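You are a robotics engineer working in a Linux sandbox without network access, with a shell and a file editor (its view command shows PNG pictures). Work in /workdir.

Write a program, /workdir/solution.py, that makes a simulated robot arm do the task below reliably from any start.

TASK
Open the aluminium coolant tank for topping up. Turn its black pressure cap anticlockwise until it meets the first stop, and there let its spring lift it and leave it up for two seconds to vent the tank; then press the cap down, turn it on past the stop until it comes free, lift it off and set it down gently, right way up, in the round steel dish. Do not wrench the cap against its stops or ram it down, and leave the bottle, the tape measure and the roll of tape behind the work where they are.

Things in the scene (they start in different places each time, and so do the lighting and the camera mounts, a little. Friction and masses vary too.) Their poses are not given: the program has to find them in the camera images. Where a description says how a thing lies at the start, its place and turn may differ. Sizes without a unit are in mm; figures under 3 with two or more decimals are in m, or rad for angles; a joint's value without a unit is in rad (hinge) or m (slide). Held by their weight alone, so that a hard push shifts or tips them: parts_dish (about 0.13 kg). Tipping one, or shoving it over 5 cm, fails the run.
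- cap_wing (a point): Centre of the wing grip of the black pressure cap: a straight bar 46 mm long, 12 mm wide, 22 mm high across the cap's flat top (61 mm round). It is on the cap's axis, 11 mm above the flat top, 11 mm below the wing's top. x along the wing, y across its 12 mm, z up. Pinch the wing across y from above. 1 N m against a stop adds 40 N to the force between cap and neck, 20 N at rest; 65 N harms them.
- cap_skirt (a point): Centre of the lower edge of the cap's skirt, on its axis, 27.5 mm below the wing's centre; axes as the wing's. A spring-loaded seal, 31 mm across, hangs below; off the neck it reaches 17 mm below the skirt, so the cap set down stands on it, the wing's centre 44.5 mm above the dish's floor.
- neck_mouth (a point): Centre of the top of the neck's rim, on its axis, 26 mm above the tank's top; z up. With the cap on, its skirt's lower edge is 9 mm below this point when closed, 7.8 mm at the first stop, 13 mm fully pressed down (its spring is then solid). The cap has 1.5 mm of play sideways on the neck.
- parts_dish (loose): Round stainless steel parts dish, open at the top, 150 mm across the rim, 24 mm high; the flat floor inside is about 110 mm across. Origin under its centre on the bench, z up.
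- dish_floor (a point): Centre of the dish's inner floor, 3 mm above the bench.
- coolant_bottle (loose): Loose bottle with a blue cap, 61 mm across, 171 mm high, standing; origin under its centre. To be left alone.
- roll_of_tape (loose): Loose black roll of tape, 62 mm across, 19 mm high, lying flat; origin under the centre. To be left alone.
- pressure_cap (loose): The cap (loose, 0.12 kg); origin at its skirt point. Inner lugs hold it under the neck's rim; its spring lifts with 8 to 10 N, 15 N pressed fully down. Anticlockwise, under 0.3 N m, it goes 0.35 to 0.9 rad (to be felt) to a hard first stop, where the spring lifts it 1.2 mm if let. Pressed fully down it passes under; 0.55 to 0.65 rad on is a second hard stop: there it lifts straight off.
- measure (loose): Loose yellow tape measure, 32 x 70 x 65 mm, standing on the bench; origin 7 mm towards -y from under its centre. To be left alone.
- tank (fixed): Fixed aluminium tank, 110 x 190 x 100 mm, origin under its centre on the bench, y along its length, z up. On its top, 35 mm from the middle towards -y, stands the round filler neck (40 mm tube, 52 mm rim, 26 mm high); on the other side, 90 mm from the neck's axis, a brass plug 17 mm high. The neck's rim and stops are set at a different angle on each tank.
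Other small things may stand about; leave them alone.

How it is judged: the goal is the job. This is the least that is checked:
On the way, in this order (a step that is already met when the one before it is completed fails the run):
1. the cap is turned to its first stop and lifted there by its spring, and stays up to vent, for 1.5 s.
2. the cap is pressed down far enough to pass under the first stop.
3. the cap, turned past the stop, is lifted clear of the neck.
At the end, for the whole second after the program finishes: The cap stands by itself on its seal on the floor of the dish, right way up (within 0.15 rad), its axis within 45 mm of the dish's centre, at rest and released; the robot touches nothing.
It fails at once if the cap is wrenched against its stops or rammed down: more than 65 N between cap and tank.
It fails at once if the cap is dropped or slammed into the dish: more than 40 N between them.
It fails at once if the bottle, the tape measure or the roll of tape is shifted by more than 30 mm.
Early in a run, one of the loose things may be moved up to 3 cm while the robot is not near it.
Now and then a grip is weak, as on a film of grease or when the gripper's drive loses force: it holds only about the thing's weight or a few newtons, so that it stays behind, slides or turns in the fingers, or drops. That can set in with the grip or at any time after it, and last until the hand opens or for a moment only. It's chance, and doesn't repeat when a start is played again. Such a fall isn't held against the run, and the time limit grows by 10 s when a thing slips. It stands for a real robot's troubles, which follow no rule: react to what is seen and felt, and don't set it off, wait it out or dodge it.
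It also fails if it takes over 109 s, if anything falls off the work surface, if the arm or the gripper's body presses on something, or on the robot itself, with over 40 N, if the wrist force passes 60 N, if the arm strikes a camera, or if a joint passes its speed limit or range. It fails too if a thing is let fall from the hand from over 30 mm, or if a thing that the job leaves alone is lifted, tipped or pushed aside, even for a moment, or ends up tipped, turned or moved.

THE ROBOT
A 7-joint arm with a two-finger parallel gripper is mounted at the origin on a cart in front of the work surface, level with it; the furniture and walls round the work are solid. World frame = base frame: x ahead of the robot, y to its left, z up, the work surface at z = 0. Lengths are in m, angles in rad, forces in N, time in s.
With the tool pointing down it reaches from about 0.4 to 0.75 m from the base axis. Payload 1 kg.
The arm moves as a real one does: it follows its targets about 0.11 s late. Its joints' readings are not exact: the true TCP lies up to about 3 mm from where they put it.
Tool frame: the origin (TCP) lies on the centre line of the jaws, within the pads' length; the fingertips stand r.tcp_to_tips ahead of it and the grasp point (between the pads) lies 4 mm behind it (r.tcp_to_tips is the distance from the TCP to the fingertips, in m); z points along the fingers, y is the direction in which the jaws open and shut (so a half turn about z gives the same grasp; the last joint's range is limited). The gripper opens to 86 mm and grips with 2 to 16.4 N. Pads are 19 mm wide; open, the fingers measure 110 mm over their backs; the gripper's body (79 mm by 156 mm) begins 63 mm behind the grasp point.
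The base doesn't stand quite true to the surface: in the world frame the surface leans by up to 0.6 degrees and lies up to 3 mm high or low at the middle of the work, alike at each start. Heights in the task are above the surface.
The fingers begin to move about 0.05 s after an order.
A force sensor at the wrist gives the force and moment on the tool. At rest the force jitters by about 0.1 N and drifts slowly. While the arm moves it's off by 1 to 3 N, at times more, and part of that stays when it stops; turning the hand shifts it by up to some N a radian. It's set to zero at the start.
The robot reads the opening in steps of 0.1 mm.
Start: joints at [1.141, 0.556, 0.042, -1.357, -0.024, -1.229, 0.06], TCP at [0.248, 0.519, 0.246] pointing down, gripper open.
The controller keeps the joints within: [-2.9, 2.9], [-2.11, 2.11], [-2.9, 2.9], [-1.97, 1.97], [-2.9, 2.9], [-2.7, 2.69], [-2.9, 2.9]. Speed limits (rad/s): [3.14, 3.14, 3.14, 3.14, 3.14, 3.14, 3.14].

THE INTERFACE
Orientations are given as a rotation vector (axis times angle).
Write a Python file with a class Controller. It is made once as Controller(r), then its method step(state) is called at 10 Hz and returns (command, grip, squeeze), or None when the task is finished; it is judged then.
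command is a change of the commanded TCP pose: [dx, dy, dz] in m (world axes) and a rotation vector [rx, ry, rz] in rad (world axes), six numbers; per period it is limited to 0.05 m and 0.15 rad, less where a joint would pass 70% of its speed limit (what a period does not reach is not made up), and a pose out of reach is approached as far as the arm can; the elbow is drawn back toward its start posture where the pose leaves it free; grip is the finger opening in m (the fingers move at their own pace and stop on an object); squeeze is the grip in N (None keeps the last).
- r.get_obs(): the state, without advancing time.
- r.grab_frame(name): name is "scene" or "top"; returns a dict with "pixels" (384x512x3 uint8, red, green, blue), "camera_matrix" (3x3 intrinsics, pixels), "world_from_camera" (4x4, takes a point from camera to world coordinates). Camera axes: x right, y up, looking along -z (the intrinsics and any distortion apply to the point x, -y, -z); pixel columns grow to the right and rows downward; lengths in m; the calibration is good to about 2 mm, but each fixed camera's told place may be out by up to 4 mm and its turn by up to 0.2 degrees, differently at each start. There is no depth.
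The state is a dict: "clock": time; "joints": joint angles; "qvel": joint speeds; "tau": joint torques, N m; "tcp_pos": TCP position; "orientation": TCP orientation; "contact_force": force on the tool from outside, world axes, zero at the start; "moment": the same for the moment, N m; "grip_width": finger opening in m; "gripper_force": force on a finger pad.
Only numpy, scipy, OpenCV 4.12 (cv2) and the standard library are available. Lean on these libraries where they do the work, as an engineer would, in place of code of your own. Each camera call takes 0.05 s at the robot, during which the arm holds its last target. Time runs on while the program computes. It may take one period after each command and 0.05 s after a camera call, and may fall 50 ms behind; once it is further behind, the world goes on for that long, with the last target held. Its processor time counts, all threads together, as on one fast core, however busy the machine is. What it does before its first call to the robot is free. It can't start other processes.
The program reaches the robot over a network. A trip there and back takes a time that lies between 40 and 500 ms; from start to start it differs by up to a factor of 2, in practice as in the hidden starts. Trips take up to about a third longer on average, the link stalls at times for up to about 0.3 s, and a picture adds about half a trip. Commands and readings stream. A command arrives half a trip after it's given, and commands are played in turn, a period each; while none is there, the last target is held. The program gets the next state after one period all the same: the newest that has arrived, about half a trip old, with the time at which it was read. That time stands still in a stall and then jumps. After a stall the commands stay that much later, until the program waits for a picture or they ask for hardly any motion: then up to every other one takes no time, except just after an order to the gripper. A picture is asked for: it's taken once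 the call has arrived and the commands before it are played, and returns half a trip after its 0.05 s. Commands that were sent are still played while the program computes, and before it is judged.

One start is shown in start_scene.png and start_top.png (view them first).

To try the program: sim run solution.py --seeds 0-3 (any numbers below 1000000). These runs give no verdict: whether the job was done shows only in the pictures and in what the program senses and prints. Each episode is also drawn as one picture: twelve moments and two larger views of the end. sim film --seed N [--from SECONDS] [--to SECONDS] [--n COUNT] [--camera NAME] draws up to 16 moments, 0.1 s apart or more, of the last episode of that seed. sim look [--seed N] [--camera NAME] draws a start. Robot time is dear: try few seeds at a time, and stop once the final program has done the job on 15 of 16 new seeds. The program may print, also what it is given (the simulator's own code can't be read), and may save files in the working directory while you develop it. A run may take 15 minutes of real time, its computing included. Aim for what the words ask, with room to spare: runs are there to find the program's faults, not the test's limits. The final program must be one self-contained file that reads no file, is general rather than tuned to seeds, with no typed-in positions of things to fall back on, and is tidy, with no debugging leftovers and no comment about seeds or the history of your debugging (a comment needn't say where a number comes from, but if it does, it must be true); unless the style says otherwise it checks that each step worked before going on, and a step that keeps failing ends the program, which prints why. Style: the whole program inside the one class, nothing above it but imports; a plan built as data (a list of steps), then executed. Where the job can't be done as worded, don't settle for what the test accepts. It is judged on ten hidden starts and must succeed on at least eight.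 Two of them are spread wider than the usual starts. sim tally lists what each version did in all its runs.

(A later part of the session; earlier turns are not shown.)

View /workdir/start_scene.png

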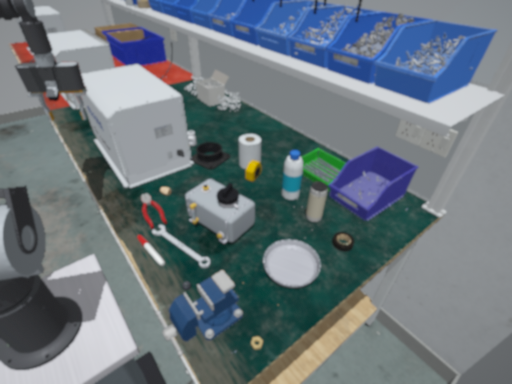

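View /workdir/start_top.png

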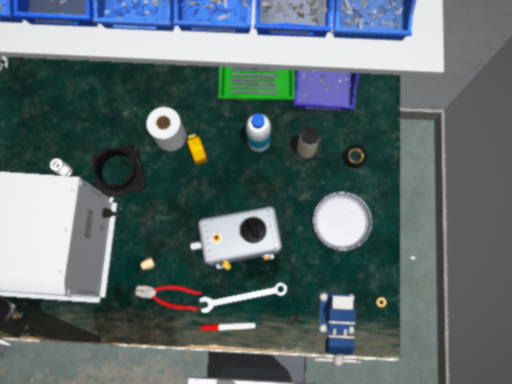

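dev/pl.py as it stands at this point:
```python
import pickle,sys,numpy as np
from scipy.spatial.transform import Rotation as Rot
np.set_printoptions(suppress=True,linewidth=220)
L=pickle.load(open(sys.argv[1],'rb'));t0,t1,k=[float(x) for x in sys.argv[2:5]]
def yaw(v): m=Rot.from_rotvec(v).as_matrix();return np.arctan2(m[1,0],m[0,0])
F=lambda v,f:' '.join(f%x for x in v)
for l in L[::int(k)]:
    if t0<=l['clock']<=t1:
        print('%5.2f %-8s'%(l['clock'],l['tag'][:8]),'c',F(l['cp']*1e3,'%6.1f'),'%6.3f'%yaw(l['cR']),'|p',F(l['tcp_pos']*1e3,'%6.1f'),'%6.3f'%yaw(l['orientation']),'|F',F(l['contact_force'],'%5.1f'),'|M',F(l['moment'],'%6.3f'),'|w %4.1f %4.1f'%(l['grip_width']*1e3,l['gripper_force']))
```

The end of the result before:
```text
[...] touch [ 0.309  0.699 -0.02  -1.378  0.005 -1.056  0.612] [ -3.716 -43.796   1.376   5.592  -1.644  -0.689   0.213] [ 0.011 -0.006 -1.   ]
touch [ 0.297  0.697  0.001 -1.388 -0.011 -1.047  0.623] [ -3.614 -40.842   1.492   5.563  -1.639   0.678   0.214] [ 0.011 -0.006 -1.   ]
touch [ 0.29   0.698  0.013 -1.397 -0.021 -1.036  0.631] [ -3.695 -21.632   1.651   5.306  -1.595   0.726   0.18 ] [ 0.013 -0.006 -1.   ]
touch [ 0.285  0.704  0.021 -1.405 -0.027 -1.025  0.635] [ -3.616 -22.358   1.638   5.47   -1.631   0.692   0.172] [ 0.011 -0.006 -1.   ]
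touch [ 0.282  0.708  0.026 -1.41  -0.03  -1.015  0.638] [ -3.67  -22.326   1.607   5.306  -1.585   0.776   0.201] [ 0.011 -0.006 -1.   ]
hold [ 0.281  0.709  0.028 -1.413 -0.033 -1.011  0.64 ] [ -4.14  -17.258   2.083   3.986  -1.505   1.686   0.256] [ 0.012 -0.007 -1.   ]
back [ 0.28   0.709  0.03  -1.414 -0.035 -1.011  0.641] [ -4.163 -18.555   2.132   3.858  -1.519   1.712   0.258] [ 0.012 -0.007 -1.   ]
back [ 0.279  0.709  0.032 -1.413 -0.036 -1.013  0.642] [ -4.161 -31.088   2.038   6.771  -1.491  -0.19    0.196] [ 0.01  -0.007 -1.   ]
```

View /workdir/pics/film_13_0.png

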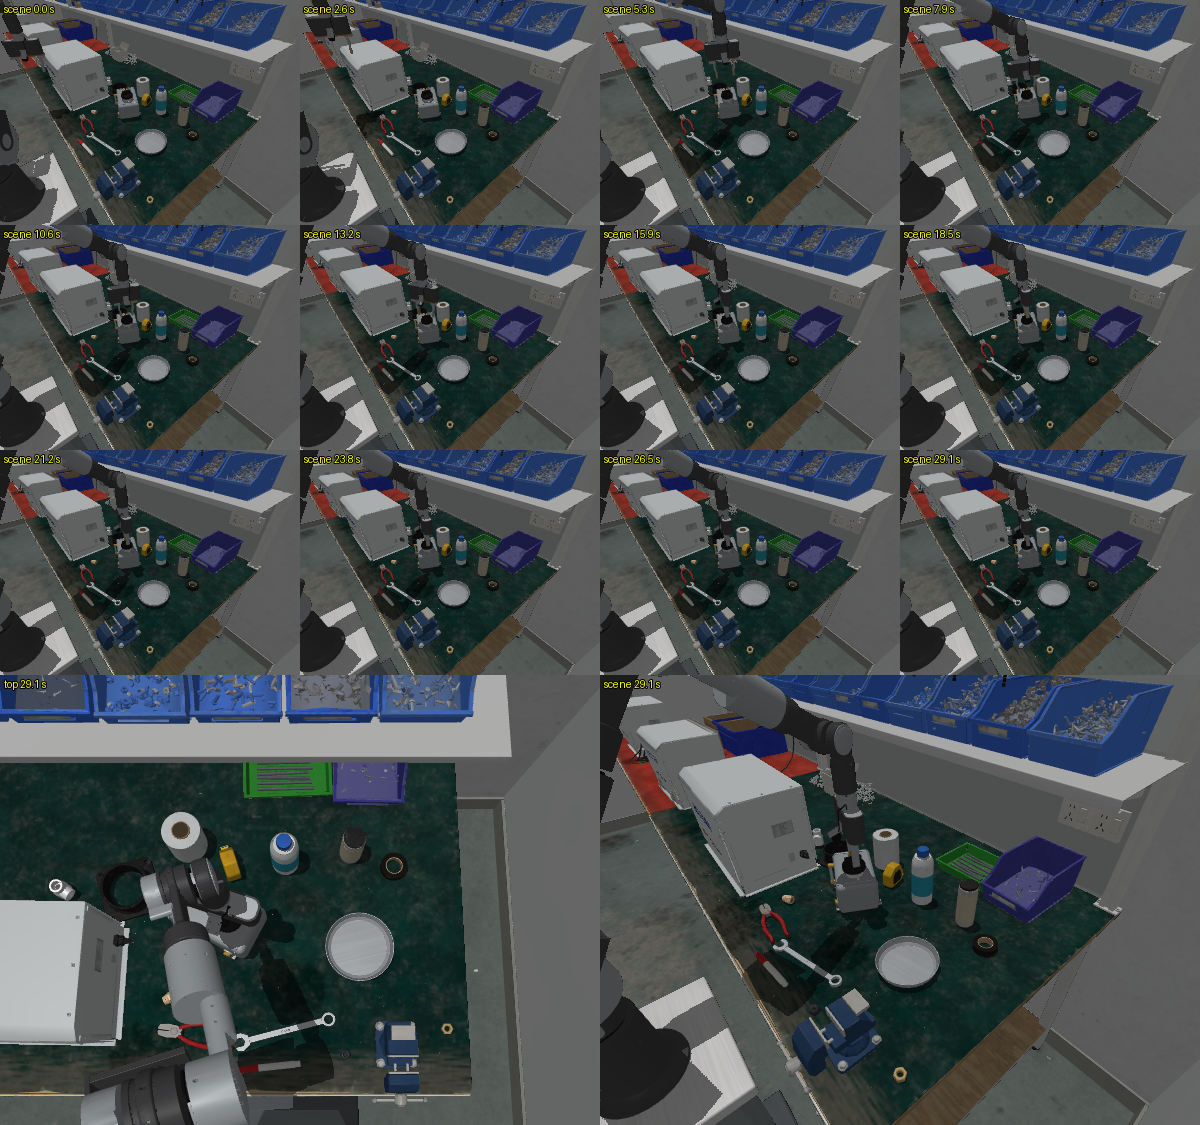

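```bash
cd /workdir; cat > solution.py <<'E'
import cv2
import numpy as np
from scipy.optimize import least_squares
from scipy.spatial.transform import Rotation


class Controller:
    """Vents and removes the coolant tank's pressure cap and stands it in the dish."""

    PERIOD = 0.1
    CAP_RADIUS = 0.0305
    CAP_TOP = 0.1335
    WING_LENGTH = 0.046
    WING_WIDTH = 0.012
    DISH_RADIUS = 0.075
    DISH_RIM = 0.024
    STANDING_TOP = 0.0335
    TRAVEL_HEIGHT = 0.33
    OPEN = 0.080
    LOOSE = 0.022
    LIGHT = 2.0
    FIRM = 16.4

    def __init__(self, r):
        self.r = r
        self.state = r.get_obs()
        self.fresh = True
        self.target = np.r_[self.pos, 0.0]
        self.target[3] = self.yaw
        self.trim = np.zeros(3)
        self.grip, self.squeeze = self.OPEN, self.LIGHT
        self.bias = np.zeros((3, 4))
        self.plan = [
            ("look", self.look), ("approach", self.approach), ("centre", self.centre),
            ("first", self.first_turn), ("vent", self.vent), ("second", self.second_turn),
            ("lift", self.lift), ("carry", self.carry), ("set", self.set_down)]
        self.runner = self.execute()

    def step(self, state):
        self.fresh = state["clock"] > self.state["clock"]
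        self.state = state
        before = self.target.copy()
        if next(self.runner, "finished") == "finished":
            return None
        d = self.target - before
        return np.r_[d[:3], 0.0, 0.0, d[3]], self.grip, self.squeeze

    def execute(self):
        for self.name, action in self.plan:
            yield from action()

    @property
    def pos(self):
        return np.array(self.state["tcp_pos"])

    @property
    def yaw(self):
        x = Rotation.from_rotvec(self.state["orientation"]).as_matrix()[:, 0]
        return self.target[3] + np.angle(complex(x[0], x[1]) * np.exp(-1j * self.target[3]))

    @property
    def width(self):
        return self.state["grip_width"]

    @property
    def raw(self):
        return np.r_[self.state["contact_force"], self.state["moment"][2]]

    @property
    def load(self):
        return self.raw - np.array([1, np.cos(self.yaw), np.sin(self.yaw)]) @ self.bias

    @staticmethod
    def project(frame, points):
        t = np.linalg.inv(frame["world_from_camera"])
        uvw = ((points @ t[:3, :3].T + t[:3, 3]) * [1, -1, -1]) @ frame["camera_matrix"].T
        return (uvw[..., :2] / uvw[..., 2:]).astype(np.float32)

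    def sample(self, frame, xy, z):
        uv = self.project(frame, np.dstack([xy, np.full(xy.shape[:2], z)]))
        return cv2.remap(frame["pixels"].astype(np.float32), uv, None, cv2.INTER_CUBIC)

    @staticmethod
    def grid(centre, half, pitch):
        g = np.arange(-round(half / pitch), round(half / pitch) + 1) * pitch
        return np.dstack(np.meshgrid(g, g, indexing="ij")) + centre

    def ring_mean(self, image, inner, outer, pitch):
        radius = np.linalg.norm(self.grid(0, outer, pitch), axis=2)
        kernel = ((radius >= inner) & (radius <= outer)).astype(np.float32)
        return cv2.filter2D(image, -1, kernel / kernel.sum())

    def fit_circle(self, frame, centre, z, radius, sign):
        angles = np.linspace(0, 2 * np.pi, 60, endpoint=False)
        rays = np.c_[np.cos(angles), np.sin(angles)]
        radii = radius + np.arange(-0.008, 0.008, 0.0005)
        for _ in range(2):
            red = self.sample(frame, centre + rays[:, None] * radii[:, None], z)[..., 0]
            slope = sign * np.gradient(cv2.GaussianBlur(red, (7, 1), 1.5), axis=1)
            edge = centre + rays * radii[slope.argmax(axis=1), None]
            fit = least_squares(lambda c: np.linalg.norm(edge - c[:2], axis=1) - c[2],
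                                [*centre, radius], loss="cauchy", f_scale=0.001)
            centre = fit.x[:2]
        return centre, np.mean(np.abs(fit.fun) < 0.002)

    def wing_heading(self, frame, centre, z):
        xy = self.grid(centre, 0.032, 0.001)
        shade = cv2.GaussianBlur(np.log(self.sample(frame, xy, z).mean(axis=2) + 10), (0, 0), 1)
        weight = np.clip((0.020 - np.linalg.norm(xy - centre, axis=2)) / 0.005, 0, 1)
        gx, gy = np.gradient(shade)
        slope = gx + 1j * gy
        slope -= np.average(slope, weights=weight)
        return np.angle(-np.sum(weight * slope ** 2)) / 2

    def wait(self, seconds):
        end = self.state["clock"] + seconds
        while self.state["clock"] < end - 0.03:
            yield

    def glide(self, pos, yaw, speed=0.25):
        start = self.target.copy()
        change = np.r_[np.asarray(pos) + self.trim, yaw] - start
        n = int(max(np.linalg.norm(change[:3]) / speed, abs(change[3]) / 1.2) * 1.5 / self.PERIOD) + 2
        for u in np.arange(1, n + 1) / n:
            self.target = start + change * u * u * (3 - 2 * u)
            yield

    def settle(self):
        yield from self.wait(0.5)
        for _ in range(15):
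            before = np.r_[self.pos, self.yaw * 0.03, self.width]
            yield from self.wait(0.2)
            if np.abs(np.r_[self.pos, self.yaw * 0.03, self.width] - before).max() < 0.0004:
                return

    def goto(self, pos, yaw, tolerance, speed=0.25):
        for _ in range(3):
            yield from self.glide(pos, yaw, speed)
            yield from self.settle()
            error = pos - self.pos
            if np.abs(error).max() < tolerance:
                return
            self.trim += np.clip(error, -0.01, 0.01)

    def mean(self, read, n=3):
        values = []
        while len(values) < n:
            yield
            if self.fresh:
                values.append(read())
        return np.mean(values, axis=0)

    def tare(self):
        self.bias[0] += yield from self.mean(lambda: self.load)

    def comply(self, press=None):
        side = self.load[:2]
        size = np.linalg.norm(side)
        if size > 1.5:
            self.target[:2] += side / size * min((size - 1.5) * 5e-5, 0.0005)
        if press is not None:
            self.target[2] += np.clip((self.load[2] - press) * 5e-5, -0.0006, 0.0006)

    def look(self):
        frame = self.r.grab_frame("top")
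        xy = self.grid([0.55, 0], 0.42, 0.003)
        view = self.sample(frame, xy, 0.125)
        score = self.ring_mean(view[..., 0], 0.035, 0.046, 0.003) - self.ring_mean(view.max(axis=2), 0, 0.026, 0.003)
        self.cap, _ = self.fit_circle(frame, xy.reshape(-1, 2)[score.argmax()], 0.125, 0.031, 1)
        self.heading = self.wing_heading(frame, self.cap, 0.1445)
        view = np.clip((self.sample(frame, xy, 0.02).min(axis=2) - 60) / 50, 0, 1)
        score = self.ring_mean(view, 0, 0.068, 0.003) - self.ring_mean(view, 0.08, 0.092, 0.003)
        self.dish, _ = self.fit_circle(frame, xy.reshape(-1, 2)[score.argmax()], 0.024, 0.075, -1)
        print(self.cap, self.heading, self.dish)
        yield

    def approach(self):
        yield from self.glide([*self.pos[:2], self.TRAVEL_HEIGHT], self.target[3])
        yield from self.glide([*self.cap, self.TRAVEL_HEIGHT], self.heading + np.pi / 2, 0.3)
        yield from self.goto(np.r_[self.cap, 0.18], self.heading + np.pi / 2, 0.003)

    def feel(self, size):
        yield from self.tare()
        self.grip, self.squeeze = 0.0, self.LIGHT
        yield from self.settle()
        axis = np.array([-np.sin(self.yaw), np.cos(self.yaw)])
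        push, width, at = yield from self.mean(lambda: [self.load[:2] @ axis, self.width, self.pos[:2] @ axis])
        shift = at + np.sign(push) * max(width - size, 0) / 2 - self.cap @ axis
        print("feel", push, width, shift)
        self.cap = self.cap + axis * shift

    def centre(self):
        z = self.CAP_TOP + self.r.tcp_to_tips + 0.009
        yield from self.goto(np.r_[self.cap, z], self.heading + np.pi / 2, 0.003, 0.08)
        yield from self.feel(self.WING_LENGTH)
        self.grip = self.OPEN
        yield from self.wait(0.7)
        samples = []
        for motion in (self.wait(0.3), self.glide(np.r_[self.cap, z], self.heading), self.settle()):
            for _ in motion:
                samples.append(np.r_[1, np.cos(self.yaw), np.sin(self.yaw), self.raw])
                yield
        samples = np.array(samples)
        self.bias = np.linalg.lstsq(samples[:, :3], samples[:, 3:], rcond=None)[0]
        yield from self.feel(self.WING_WIDTH)
        self.grip = self.LOOSE + 0.008
        yield from self.goto(np.r_[self.cap, z - 0.003], self.heading, 0.001)

    def touch(self):
        self.grip = self.LOOSE
        yield from self.tare()
        while self.load[2] < 2.0:
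            self.target[2] -= 0.0005 * self.fresh
            yield
        print("touch", self.pos, self.load)

    def turn(self, press, limit):
        start = self.yaw
        w0 = self.width
        while -self.load[3] < 0.5 and self.width < w0 + 0.002 and self.yaw - start < limit:
            if self.fresh:
                self.target[3] += 0.018
                self.comply(press)
            yield
        print("turn", self.yaw - start, self.load, self.width - w0)
        self.target[3] = self.yaw - (self.width - w0) / 0.019
        for _ in self.wait(0.8):
            self.comply(press)
            yield

    def clasp(self, press):
        self.grip, self.squeeze = 0.0, self.FIRM
        for _ in self.wait(1.0):
            self.comply(press)
            yield

    def first_turn(self):
        yield from self.touch()
        yield from self.clasp(3)
        yield from self.turn(3, 1.1)

    def vent(self):
        self.grip = self.LOOSE
        yield from self.wait(0.4)
        yield from self.glide(self.target[:3] - self.trim + [0, 0, 0.008], self.target[3], 0.03)
        yield from self.wait(2.5)

    def second_turn(self):
        yield from self.touch()
        yield from self.clasp(5)
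        while self.load[2] < 18:
            self.comply(24)
            yield
        yield from self.turn(20, 0.8)

    def lift(self):
        z = self.pos[2]
        while self.pos[2] < z + 0.045 and self.load[2] > -8:
            self.comply()
            self.target[2] += 0.0012
            yield

    def carry(self):
        yield from self.glide([*self.pos[:2], 0.2], self.target[3])
        yield from self.glide([*self.dish, 0.2], self.target[3])
        yield from self.goto(np.r_[self.dish, 0.06], self.target[3], 0.004)

    def set_down(self):
        yield from self.tare()
        while self.load[2] < 2.0:
            self.target[2] -= 0.0006 * self.fresh
            yield
        print("down", self.pos)
        yield from self.wait(0.5)
        self.grip = 0.04
        yield from self.wait(0.7)
        yield from self.glide([*self.dish, 0.2], self.target[3])
        yield from self.settle()
E
cat > dev/wrap.py <<'E'

import pickle as _pk, time as _t
_Base = Controller
class Controller(_Base):
    def __init__(s, r):
        s._log=[]; s._fr=[]; s._id=_t.time_ns()%10**9
        class R:
            tcp_to_tips=r.tcp_to_tips
            get_obs=staticmethod(r.get_obs)
            @staticmethod
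            def grab_frame(n):
                f=r.grab_frame(n); s._fr.append((n,s.state['clock'],f)); return f
        print('LOG',s._id)
        super().__init__(R)
    def step(s, st):
        try: out=super().step(st)
        except Exception:
            s._dump(); raise
        s._log.append(dict(st,cp=s.target.copy(),tag=getattr(s,'name',''),load=s.load,yaw=s.yaw,g=s.grip))
        if out is None or len(s._log)%100==0: s._dump()
        return out
    def _dump(s): _pk.dump((s._log,s._fr),open('/workdir/dev/log_%d.pkl'%s._id,'wb'))
E
cat > dev/pl.py <<'E'
import pickle,sys,numpy as np
L,_=pickle.load(open('dev/log_%s.pkl'%sys.argv[1],'rb'));t0,t1,k=[float(x) for x in sys.argv[2:5]]
F=lambda v,f:' '.join(f%x for x in v)
for l in L[::int(k)]:
    if t0<=l['clock']<=t1:
        print('%5.2f %-8s'%(l['clock'],l['tag'][:8]),'c',F(l['cp'][:3]*1e3,'%5.1f'),'%.3f'%l['cp'][3],'|p',F(l['tcp_pos']*1e3,'%5.1f'),'%.3f'%l['yaw'],'|F',F(l['load'][:3],'%4.1f'),'%.3f'%l['load'][3],'|w %4.1f %4.1f'%(l['grip_width']*1e3,l['gripper_force']))
E
cat > dev/plot.py <<'E'
import pickle,sys,numpy as np,cv2
def plot(i,t0=0,t1=999,W=950,H=130):
    L,_=pickle.load(open('dev/log_%s.pkl'%i,'rb'));L=[l for l in L if t0<=l['clock']<=t1]
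    t=np.array([l['clock'] for l in L]);A=lambda k:np.array([l[k] for l in L])
    P,C,F=A('tcp_pos')*1e3,A('cp'),A('load');k=np.argmax(F[:,2]);y=A('yaw')
    rows=[('z',[P[:,2],C[:,2]*1e3-6],(P[k,2]-8,P[k,2]+16),4),('xy',[P[:,0]-P[k,0],P[:,1]-P[k,1]],(-6,6),2),('F',list(F[:,:3].T),(-15,30),5),('Mz',[-F[:,3]],(-.2,.8),.1),('yaw',[y,C[:,3]],(y.min()-.1,y.max()+.1),.5),('w/gf',[A('grip_width')*1e3,A('gripper_force')],(0,25),5)]
    out=[];X=(t-t[0])/(t[-1]-t[0])*(W-1)
    for n,ys,(a,b),s in rows:
        im=np.full((H,W,3),255,'uint8');Y=lambda v:(H-1)*(1-(np.clip(v,a,b)-a)/(b-a))
        for g in np.arange(np.ceil(a/s)*s,b,s): cv2.line(im,(0,int(Y(g))),(W,int(Y(g))),(225,)*3);cv2.putText(im,'%.4g'%round(g,3),(0,int(Y(g))),0,.3,(0,0,0))
        for j in range(1,len(L)):
            if L[j]['tag']!=L[j-1]['tag']:
                cv2.line(im,(int(X[j]),0),(int(X[j]),H),(150,)*3)
                if n=='xy':cv2.putText(im,'%s %.0f'%(L[j]['tag'][:6],t[j]),(int(X[j]),12+j%3*10),0,.35,(0,0,0))
        for v,c in zip(ys,[(0,0,220),(0,160,0),(220,0,0)]): cv2.polylines(im,[np.c_[X,Y(v)].astype('i')],False,c,1,cv2.LINE_AA)
        cv2.putText(im,n+' '+str(i),(30,12),0,.4,(0,0,0));im[-1]=0;im[:,-1]=0;out.append(im)
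    return np.vstack(out)
ims=[plot(*[a.split(':')[0]]+[float(x) for x in a.split(':')[1:]]) for a in sys.argv[1:]]
if len(ims)%2 and len(ims)>1: ims.append(ims[0]*0)
cv2.imwrite('dev/z.png',np.vstack([np.hstack(ims[i:i+2]) for i in range(0,len(ims),2)]))
E
cat > dev/go.sh <<'E'
cd /workdir; cat solution.py dev/wrap.py > dev/logged.py; sim run dev/logged.py --seeds $1
E
sh dev/go.sh 0-1
```

```text
seed 0: ran (56.04 s, 0.12 s of it while the program computed)
  peaks (forces smoothed over 0.04 s; joint_speed as a share of its limit): {'wrist_N': 31.46, 'joint_speed': 0.32}
  printed:
    LOG 263621067
    [0.58023604 0.14983967] -0.33508173637845323 [ 0.53053087 -0.10822837]
    feel 4.216519748365638 0.048452333333333326 0.0022157286742678917
    feel -1.0176259656588618 0.013152000000000002 -0.0005980572664098238
    touch [0.57865724 0.15040796 0.14138668] [-0.526889   -0.11526359  2.80091426 -0.0090278 ]
    turn 0.9477365568545615 [-2.14961291  0.66159475  4.43047478 -0.53257969] -0.0004109999999999999
    touch [0.57720399 0.15088033 0.14271354] [-0.49300874 -0.02079612  2.02982266 -0.00814246]
    turn 0.6744923003282434 [-1.35807121  0.08318881 20.02712877 -0.38686137] 0.0021920000000000012
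    down [ 0.53101513 -0.10794617  0.0476301 ]
seed 1: ran (57.94 s)
  peaks (forces smoothed over 0.04 s; joint_speed as a share of its limit): {'wrist_N': 32.62, 'joint_speed': 0.37}
  printed:
    LOG 263617129
    [ 0.56971402 -0.09437659] 0.761285108736946 [0.578977 0.234637]
    feel 1.740726026241348 0.046032 0.0011024252009122493
    feel -4.070334244501591 0.017673 -0.0030212747994555755
    touch [ 0.5710732  -0.09737332  0.14232233] [-0.78663768  0.66464233  3.16051025  0.00653886]
    turn 0.5076668022812864 [ 4.47784097 -2.98592238 -3.43740956 -0.50593266] 0.0012330000000000015
    touch [ 0.574092   -0.09909283  0.14333713] [-9.08203534e-01  1.87025951e-01  2.67379064e+00 -1.44100078e-03]
    turn 0.6153961284319924 [-1.83783634  0.43217557 20.51077335 -0.54552111] 0.00027399999999999994
    down [0.57906047 0.23465162 0.04420767]
seed 0 drawn, picture: /workdir/pics/film_15_0.png
seed 1 drawn, picture: /workdir/pics/film_15_1.png
2 run
```

```bash
cd /workdir; python3 dev/plot.py 263621067:10:50 263617129:10:52; python3 dev/pl.py 263621067 20 44 2
```

View /workdir/dev/z.png

View /workdir/pics/film_15_1.png

```text
20.11 first    c 576.3 150.0 136.5 -0.209 |p 579.3 150.1 140.1 -0.285 |F -1.5 -0.3 10.0 -0.073 |w 12.5 17.6
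20.30 first    c 576.3 150.0 137.1 -0.173 |p 579.3 150.1 140.6 -0.250 |F -1.5  0.1  9.4 -0.061 |w 12.5 17.5
20.52 first    c 576.3 150.0 137.7 -0.137 |p 579.4 150.1 141.2 -0.211 |F -1.4 -0.1  8.3 -0.068 |w 12.5 17.3
20.71 first    c 576.3 150.0 138.1 -0.101 |p 579.4 150.1 141.2 -0.177 |F -0.6  0.2  6.5 -0.073 |w 12.5 17.3
20.90 first    c 576.3 150.0 138.3 -0.065 |p 579.4 150.1 141.3 -0.143 |F -0.4  0.1  5.3 -0.069 |w 12.2 17.7
21.12 first    c 576.3 150.0 138.5 -0.029 |p 579.4 150.2 141.3 -0.104 |F  0.4  0.4  4.5 -0.079 |w 12.2 17.7
21.32 first    c 576.3 150.0 138.4 0.007 |p 579.4 150.2 141.4 -0.066 |F  1.7  0.5  0.1 -0.080 |w 12.1 17.7
21.52 first    c 576.6 150.0 137.5 0.043 |p 579.0 150.2 141.5 -0.029 |F  5.7  0.3 -9.3 -0.128 |w 11.9 17.4
21.71 first    c 577.0 150.0 136.3 0.079 |p 578.5 150.2 141.6 0.006 |F  5.3  0.2 -9.2 -0.133 |w 11.9 17.4
21.92 first    c 577.4 150.1 135.3 0.115 |p 578.1 150.2 141.6 0.044 |F  4.3  0.4 -6.5 -0.129 |w 11.9 17.5
22.12 first    c 577.6 150.1 134.1 0.151 |p 577.9 150.2 141.6 0.081 |F  4.1  0.1 -8.5 -0.160 |w 11.9 17.3
22.15 first    c 577.7 150.1 133.5 0.169 |p 577.8 150.2 141.6 0.086 |F  3.7  0.4 -8.8 -0.182 |w 11.9 17.3
22.52 first    c 577.8 150.1 132.6 0.205 |p 577.8 150.3 141.7 0.135 |F  1.9  0.8 -6.1 -0.201 |w 11.9 17.5
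22.71 first    c 577.8 150.1 131.9 0.241 |p 577.9 150.4 141.6 0.163 |F  0.0  0.4 -2.8 -0.160 |w 11.9 17.6
22.92 first    c 577.8 150.1 131.5 0.277 |p 578.0 150.4 141.7 0.186 |F -2.1  0.1 -0.7 -0.139 |w 11.9 17.8
23.11 first    c 577.5 150.1 131.4 0.313 |p 578.2 150.3 141.7 0.220 |F -4.5  0.1  3.4 -0.072 |w 11.9 18.1
23.31 first    c 577.1 150.2 131.7 0.349 |p 578.5 150.3 141.7 0.256 |F -5.8  0.4  6.5 -0.073 |w 11.9 18.4
23.52 first    c 576.7 150.2 132.2 0.385 |p 578.8 150.3 141.7 0.293 |F -5.7  0.7  8.2 -0.063 |w 11.9 18.5
23.72 first    c 576.3 150.2 132.8 0.421 |p 579.1 150.3 141.4 0.329 |F -5.4  0.1  9.0 -0.076 |w 11.9 18.5
23.91 first    c 576.0 150.2 133.4 0.457 |p 579.3 150.3 141.1 0.364 |F -4.3  0.0  8.8 -0.080 |w 11.9 18.6
24.06 first    c 575.8 150.2 133.9 0.493 |p 579.4 150.3 140.9 0.391 |F -4.1  0.4  8.6 -0.078 |w 11.9 18.6
24.32 first    c 575.7 150.2 134.3 0.511 |p 579.6 150.3 140.7 0.437 |F -3.5  0.2  9.6 -0.076 |w 11.9 18.6
24.52 first    c 575.5 150.3 134.9 0.547 |p 579.7 150.3 141.1 0.466 |F -3.4 -0.0  9.2 -0.077 |w 11.9 18.6
24.72 first    c 575.3 150.3 135.5 0.583 |p 579.7 150.3 141.4 0.492 |F -3.3  0.3  8.6 -0.069 |w 11.9 18.6
24.92 first    c 575.2 150.3 136.0 0.619 |p 579.8 150.3 141.4 0.519 |F -2.8  0.4  8.4 -0.068 |w 11.9 18.6
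25.12 first    c 575.0 150.3 136.4 0.655 |p 579.6 150.6 142.0 0.551 |F -3.0  0.5  6.6 -0.178 |w 11.9 18.3
25.32 first    c 574.9 150.3 136.8 0.691 |p 579.3 151.1 142.0 0.582 |F -2.8  0.6  6.0 -0.356 |w 11.9 18.3
25.52 first    c 574.8 150.4 137.0 0.634 |p 579.2 151.1 142.1 0.613 |F -2.1  0.7  4.4 -0.533 |w 12.2 19.3
25.70 first    c 574.8 150.4 137.0 0.634 |p 579.0 151.1 142.2 0.651 |F -1.3  0.7  2.9 -0.525 |w 12.6 20.2
25.92 first    c 574.9 150.4 136.6 0.634 |p 578.7 151.0 142.6 0.692 |F  2.8  1.2 -2.2 -0.595 |w 13.3 20.5
26.11 first    c 575.2 150.5 135.9 0.634 |p 578.7 151.1 142.8 0.656 |F  7.2  1.5 -5.8 -0.295 |w 12.7 17.5
26.32 vent     c 575.6 150.6 135.4 0.634 |p 578.6 151.1 142.8 0.648 |F  8.2  1.9 -9.4 -0.245 |w 12.7 17.0
26.52 vent     c 575.6 150.6 135.4 0.634 |p 578.6 151.1 142.8 0.645 |F  8.9  2.1 -11.9 -0.231 |w 12.6 16.7
26.71 vent     c 575.6 150.6 135.9 0.634 |p 578.6 151.1 142.8 0.645 |F  8.3  1.9 -11.0 -0.225 |w 12.6 16.9
26.92 vent     c 575.6 150.6 139.4 0.634 |p 575.0 149.4 143.9 0.644 |F -1.0  0.1 -0.1 -0.003 |w 21.8  0.0
26.92 vent     c 575.6 150.6 142.8 0.634 |p 575.0 149.4 143.9 0.644 |F -1.0  0.1 -0.1 -0.003 |w 21.8  0.0
27.32 vent     c 575.6 150.6 143.4 0.634 |p 577.2 151.0 143.2 0.636 |F  0.6  0.6 -0.3 -0.001 |w 22.1  0.0
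27.51 vent     c 575.6 150.6 143.4 0.634 |p 576.9 151.0 144.8 0.634 |F  0.4  0.6  0.3 -0.013 |w 22.1  0.0
27.72 vent     c 575.6 150.6 143.4 0.634 |p 576.5 150.9 146.3 0.633 |F  0.1  0.6 -0.3 -0.011 |w 22.1  0.0
27.91 vent     c 575.6 150.6 143.4 0.634 |p 577.0 150.9 149.0 0.633 |F  0.2  0.3  0.0 0.001 |w 22.1  0.0
28.12 vent     c 575.6 150.6 143.4 0.634 |p 577.0 150.9 149.8 0.634 |F -0.1  0.5  0.1 -0.003 |w 22.1  0.0
28.32 vent     c 575.6 150.6 143.4 0.634 |p 577.1 150.9 150.2 0.634 |F -0.1  0.6  0.0 -0.005 |w 22.1  0.0
28.42 vent     c 575.6 150.6 143.4 0.634 |p 577.1 150.9 150.3 0.634 |F -0.1  0.5  0.2 -0.007 |w 22.1  0.0
28.72 vent     c 575.6 150.6 143.4 0.634 |p 577.2 150.9 150.7 0.634 |F  0.3  0.5  0.0 -0.012 |w 22.1  0.0
28.91 vent     c 575.6 150.6 143.4 0.634 |p 577.3 150.9 151.0 0.634 |F  0.1  0.5  0.1 -0.000 |w 22.1  0.0
29.11 vent     c 575.6 150.6 143.4 0.634 |p 577.3 150.9 151.2 0.634 |F  0.1  0.4  0.1 -0.010 |w 22.1  0.0
29.32 vent     c 575.6 150.6 143.4 0.634 |p 577.4 151.0 151.5 0.634 |F  0.1  0.4  0.1 -0.003 |w 22.1  0.0
29.51 vent     c 575.6 150.6 143.4 0.634 |p 577.4 151.0 151.7 0.634 |F  0.0  0.5 -0.1 -0.006 |w 22.1  0.0
29.72 vent     c 575.6 150.6 143.4 0.634 |p 577.2 150.9 150.9 0.634 |F  0.2  0.4 -0.3 -0.008 |w 22.1  0.0
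29.92 second   c 575.6 150.6 143.4 0.634 |p 577.0 150.9 150.2 0.634 |F  0.2  0.7 -0.0 -0.007 |w 22.1  0.0
30.12 second   c 575.6 150.6 142.9 0.634 |p 577.3 150.9 150.3 0.634 |F  0.0 -0.2  0.1 -0.001 |w 22.1  0.0
30.15 second   c 575.6 150.6 142.4 0.634 |p 577.3 150.9 150.3 0.634 |F -0.1 -0.2  0.1 0.003 |w 22.1  0.0
30.51 second   c 575.6 150.6 141.4 0.634 |p 577.1 150.9 150.1 0.634 |F -0.0 -0.1 -0.0 0.003 |w 22.1  0.0
30.69 second   c 575.6 150.6 140.4 0.634 |p 576.8 150.8 149.4 0.634 |F -0.1 -0.1  0.2 0.003 |w 22.1  0.0
30.92 second   c 575.6 150.6 139.4 0.634 |p 577.4 151.0 148.5 0.634 |F  0.0 -0.3  0.2 -0.002 |w 22.1  0.0
31.12 second   c 575.6 150.6 138.4 0.634 |p 578.0 151.1 147.8 0.634 |F -0.0 -0.3  0.1 0.000 |w 22.1  0.0
31.31 second   c 575.6 150.6 137.4 0.634 |p 578.4 151.3 147.1 0.634 |F  0.3 -0.0 -0.0 0.007 |w 22.1  0.0
31.52 second   c 575.6 150.6 136.4 0.634 |p 577.8 151.1 145.6 0.634 |F -0.2 -0.2  0.3 0.007 |w 22.1  0.0
31.72 second   c 575.6 150.6 135.4 0.634 |p 577.4 151.0 144.3 0.634 |F -0.1  0.0  0.1 0.001 |w 22.1  0.0
31.82 second   c 575.6 150.6 134.9 0.634 |p 577.3 150.9 143.7 0.634 |F  0.2 -0.1  0.3 0.000 |w 22.1  0.0
32.12 second   c 575.6 150.6 134.2 0.634 |p 577.2 150.9 142.7 0.634 |F -0.5 -0.0  2.0 -0.008 |w 22.1  1.0
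32.32 second   c 575.6 150.6 134.1 0.634 |p 577.3 150.8 142.6 0.634 |F -1.3 -0.3  4.9 -0.027 |w 22.1  2.5
32.52 second   c 575.5 150.6 134.3 0.634 |p 577.8 150.2 142.5 0.629 |F -1.3 -0.8  5.8 -0.191 |w 12.5 16.5
32.72 second   c 575.5 150.6 134.4 0.634 |p 577.8 150.2 142.5 0.628 |F -1.1 -1.2  6.2 -0.256 |w 12.5 19.0
32.92 second   c 575.5 150.6 134.5 0.634 |p 577.8 150.2 142.5 0.627 |F -1.4 -0.6  5.9 -0.249 |w 12.5 18.9
33.12 second   c 575.4 150.6 133.9 0.634 |p 577.8 150.2 142.5 0.627 |F -1.3 -0.3  6.1 -0.244 |w 12.5 19.0
33.31 second   c 575.4 150.6 132.7 0.634 |p 577.8 150.2 142.5 0.628 |F -1.2 -0.4  5.7 -0.253 |w 12.5 18.9
33.52 second   c 575.4 150.6 131.5 0.634 |p 577.9 150.2 142.5 0.627 |F -1.8 -0.4  7.5 -0.249 |w 12.5 19.2
33.72 second   c 575.3 150.6 130.3 0.634 |p 577.9 150.2 142.4 0.627 |F -2.7 -0.4 10.4 -0.252 |w 12.5 20.3
33.92 second   c 575.2 150.5 129.1 0.634 |p 578.0 150.2 141.5 0.627 |F -2.8 -0.6 11.6 -0.259 |w 12.5 20.7
34.11 second   c 575.1 150.5 127.9 0.634 |p 578.0 150.2 140.6 0.627 |F -3.0 -0.3 12.1 -0.240 |w 12.3 21.0
34.30 second   c 574.9 150.5 126.8 0.634 |p 578.0 150.3 139.7 0.627 |F -3.0 -0.4 12.4 -0.229 |w 12.3 21.4
34.52 second   c 574.8 150.5 125.6 0.634 |p 578.3 150.4 138.3 0.635 |F -2.3 -0.4 12.4 0.050 |w 11.9 21.4
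34.71 second   c 574.7 150.4 124.5 0.634 |p 578.3 150.4 137.6 0.636 |F -2.7 -0.7 13.4 0.034 |w 11.9 21.4
34.92 second   c 574.5 150.4 123.6 0.634 |p 578.3 150.4 137.3 0.636 |F -3.4 -0.3 16.0 0.038 |w 11.9 22.0
35.11 second   c 574.3 150.4 123.2 0.652 |p 578.3 150.4 137.2 0.636 |F -4.1 -0.2 18.6 0.041 |w 11.9 23.4
35.31 second   c 573.9 150.4 123.3 0.688 |p 578.3 150.4 137.2 0.635 |F -5.0 -0.2 20.9 0.049 |w 11.9 24.6
35.51 second   c 573.6 150.4 123.5 0.724 |p 578.3 150.5 137.2 0.651 |F -4.8 -0.2 23.4 -0.147 |w 11.9 26.3
35.72 second   c 573.3 150.4 124.1 0.760 |p 578.5 150.5 137.1 0.686 |F -5.1  0.1 27.0 -0.175 |w 11.9 28.2
35.92 second   c 572.9 150.4 125.1 0.796 |p 578.6 150.6 137.0 0.722 |F -5.6 -0.1 31.3 -0.204 |w 11.9 30.3
36.12 second   c 572.6 150.4 126.0 0.832 |p 578.7 150.6 137.1 0.759 |F -4.2 -0.3 28.1 -0.186 |w 11.9 29.7
36.32 second   c 572.4 150.3 126.6 0.868 |p 578.7 150.6 137.1 0.795 |F -2.6 -0.4 24.6 -0.173 |w 11.9 29.1
36.51 second   c 572.4 150.3 126.8 0.904 |p 578.8 150.5 137.2 0.829 |F -1.5 -0.3 22.1 -0.168 |w 11.9 28.6
36.72 second   c 572.4 150.3 126.9 0.940 |p 578.8 150.6 137.2 0.867 |F -1.3 -0.3 20.9 -0.161 |w 11.9 28.1
36.89 second   c 572.4 150.3 127.0 0.976 |p 578.8 150.6 137.2 0.899 |F -0.8 -0.2 20.4 -0.149 |w 11.9 27.8
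37.12 second   c 572.4 150.3 127.0 1.012 |p 578.8 150.6 137.2 0.939 |F -0.7 -0.4 20.0 -0.152 |w 11.9 27.6
37.31 second   c 572.4 150.3 127.0 1.048 |p 578.8 150.6 137.2 0.974 |F -0.4 -0.7 19.9 -0.142 |w 11.9 27.5
37.52 second   c 572.4 150.3 127.0 1.084 |p 578.9 150.6 137.2 1.011 |F -0.3 -0.7 19.6 -0.143 |w 11.9 27.5
37.72 second   c 572.4 150.3 126.9 1.120 |p 578.9 150.6 137.2 1.047 |F -0.6 -0.5 20.0 -0.151 |w 11.9 27.5
37.92 second   c 572.4 150.3 126.9 1.156 |p 578.9 150.6 137.2 1.083 |F -0.7 -0.5 20.2 -0.143 |w 11.9 27.5
38.12 second   c 572.4 150.3 126.9 1.192 |p 578.9 150.6 137.2 1.119 |F -0.7 -0.5 20.0 -0.156 |w 11.9 27.5
38.32 second   c 572.4 150.3 127.0 1.228 |p 578.9 150.6 137.2 1.152 |F -0.3 -0.1 20.2 -0.268 |w 11.9 27.6
38.51 second   c 572.4 150.3 127.0 1.264 |p 578.8 150.6 137.2 1.185 |F -0.8 -0.5 20.2 -0.316 |w 12.3 27.0
38.72 second   c 572.4 150.3 127.0 1.300 |p 578.8 150.6 137.2 1.222 |F -0.7 -0.1 20.0 -0.349 |w 12.7 27.0
38.89 second   c 572.4 150.3 127.0 1.336 |p 578.7 150.6 137.2 1.253 |F -0.8 -0.5 20.2 -0.353 |w 13.2 27.1
39.12 second   c 572.4 150.3 127.0 1.372 |p 578.7 150.6 137.2 1.293 |F -1.0  0.1 19.9 -0.373 |w 13.8 27.3
39.32 second   c 572.4 150.3 127.0 1.195 |p 578.6 150.6 137.2 1.328 |F -1.1 -0.4 20.1 -0.393 |w 14.4 27.6
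39.50 second   c 572.4 150.3 126.9 1.195 |p 578.6 150.5 137.2 1.312 |F -0.4  0.1 19.1 -0.228 |w 14.1 25.6
39.71 second   c 572.5 150.3 126.1 1.195 |p 577.9 150.3 137.4 1.224 |F  2.7 -0.1 11.6 -0.214 |w 12.5 22.3
39.89 second   c 572.6 150.3 125.3 1.195 |p 577.9 150.2 137.4 1.220 |F  2.4  0.2 12.2 -0.208 |w 12.5 22.4
40.12 lift     c 572.6 150.4 127.7 1.195 |p 577.9 150.2 137.3 1.218 |F  1.3  0.2 14.8 -0.208 |w 12.5 23.0
40.30 lift     c 572.6 150.4 130.1 1.195 |p 577.9 150.2 137.3 1.217 |F  0.8  0.2 15.3 -0.211 |w 12.3 23.2
40.52 lift     c 572.6 150.4 132.5 1.195 |p 577.9 150.2 137.4 1.217 |F  1.7 -0.0 11.6 -0.210 |w 12.3 22.4
40.72 lift     c 572.7 150.3 134.9 1.195 |p 577.9 150.1 138.0 1.216 |F  2.5 -0.1  9.6 -0.227 |w 12.3 21.9
40.92 lift     c 572.9 150.4 137.3 1.195 |p 577.9 150.1 138.8 1.216 |F  3.0  0.2  8.4 -0.232 |w 12.3 21.3
41.12 lift     c 573.0 150.4 139.7 1.195 |p 577.9 150.1 139.7 1.216 |F  3.3  0.3  7.3 -0.229 |w 12.3 20.6
41.32 lift     c 573.3 150.4 142.1 1.195 |p 577.9 150.1 140.7 1.216 |F  4.2  0.1  6.0 -0.233 |w 12.3 20.0
41.52 lift     c 573.6 150.4 144.5 1.195 |p 577.8 150.1 142.5 1.216 |F  4.4  0.2  3.8 -0.238 |w 12.3 19.6
41.70 lift     c 574.0 150.4 146.9 1.195 |p 577.6 149.9 145.0 1.217 |F  5.5 -0.2  1.2 -0.250 |w 12.5 18.7
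41.92 lift     c 574.4 150.3 149.3 1.195 |p 577.2 149.6 145.8 1.217 |F  6.5 -0.7 -3.2 -0.234 |w 12.5 16.6
42.11 lift     c 574.9 150.2 151.7 1.195 |p 576.5 148.3 147.3 1.216 |F  5.8 -1.4 -3.8 -0.241 |w 12.5 16.4
42.32 lift     c 575.3 150.1 154.1 1.195 |p 576.3 148.0 149.3 1.216 |F  5.6 -1.7 -4.4 -0.226 |w 12.5 16.4
42.52 lift     c 575.7 150.0 156.5 1.195 |p 576.3 147.9 151.6 1.216 |F  4.9 -1.5 -3.8 -0.209 |w 12.5 16.3
42.71 lift     c 575.9 149.9 158.9 1.195 |p 575.3 148.2 154.4 1.222 |F  4.3 -1.9 -5.5 -0.022 |w 12.1 16.3
42.92 lift     c 576.1 149.8 161.3 1.195 |p 575.7 148.5 161.5 1.222 |F  2.4 -2.8 -4.5 0.000 |w 12.1 16.3
43.10 lift     c 576.2 149.6 163.7 1.195 |p 576.1 149.0 165.0 1.222 |F  1.8 -3.5 -4.2 0.008 |w 12.1 16.3
43.31 lift     c 576.3 149.4 166.1 1.195 |p 576.5 149.1 168.0 1.221 |F  1.2 -3.8 -4.1 -0.008 |w 11.9 16.3
43.52 lift     c 576.3 149.3 168.5 1.195 |p 577.1 152.2 171.2 1.221 |F  0.1  0.1 -1.8 -0.014 |w 11.9 16.3
43.72 lift     c 576.3 149.3 170.9 1.195 |p 577.2 152.1 173.6 1.222 |F -0.2 -1.1 -1.8 0.000 |w 11.9 16.3
43.88 lift     c 576.3 149.3 173.3 1.195 |p 576.9 153.3 175.2 1.224 |F  0.2 -0.4 -1.6 0.001 |w 11.9 16.3
```

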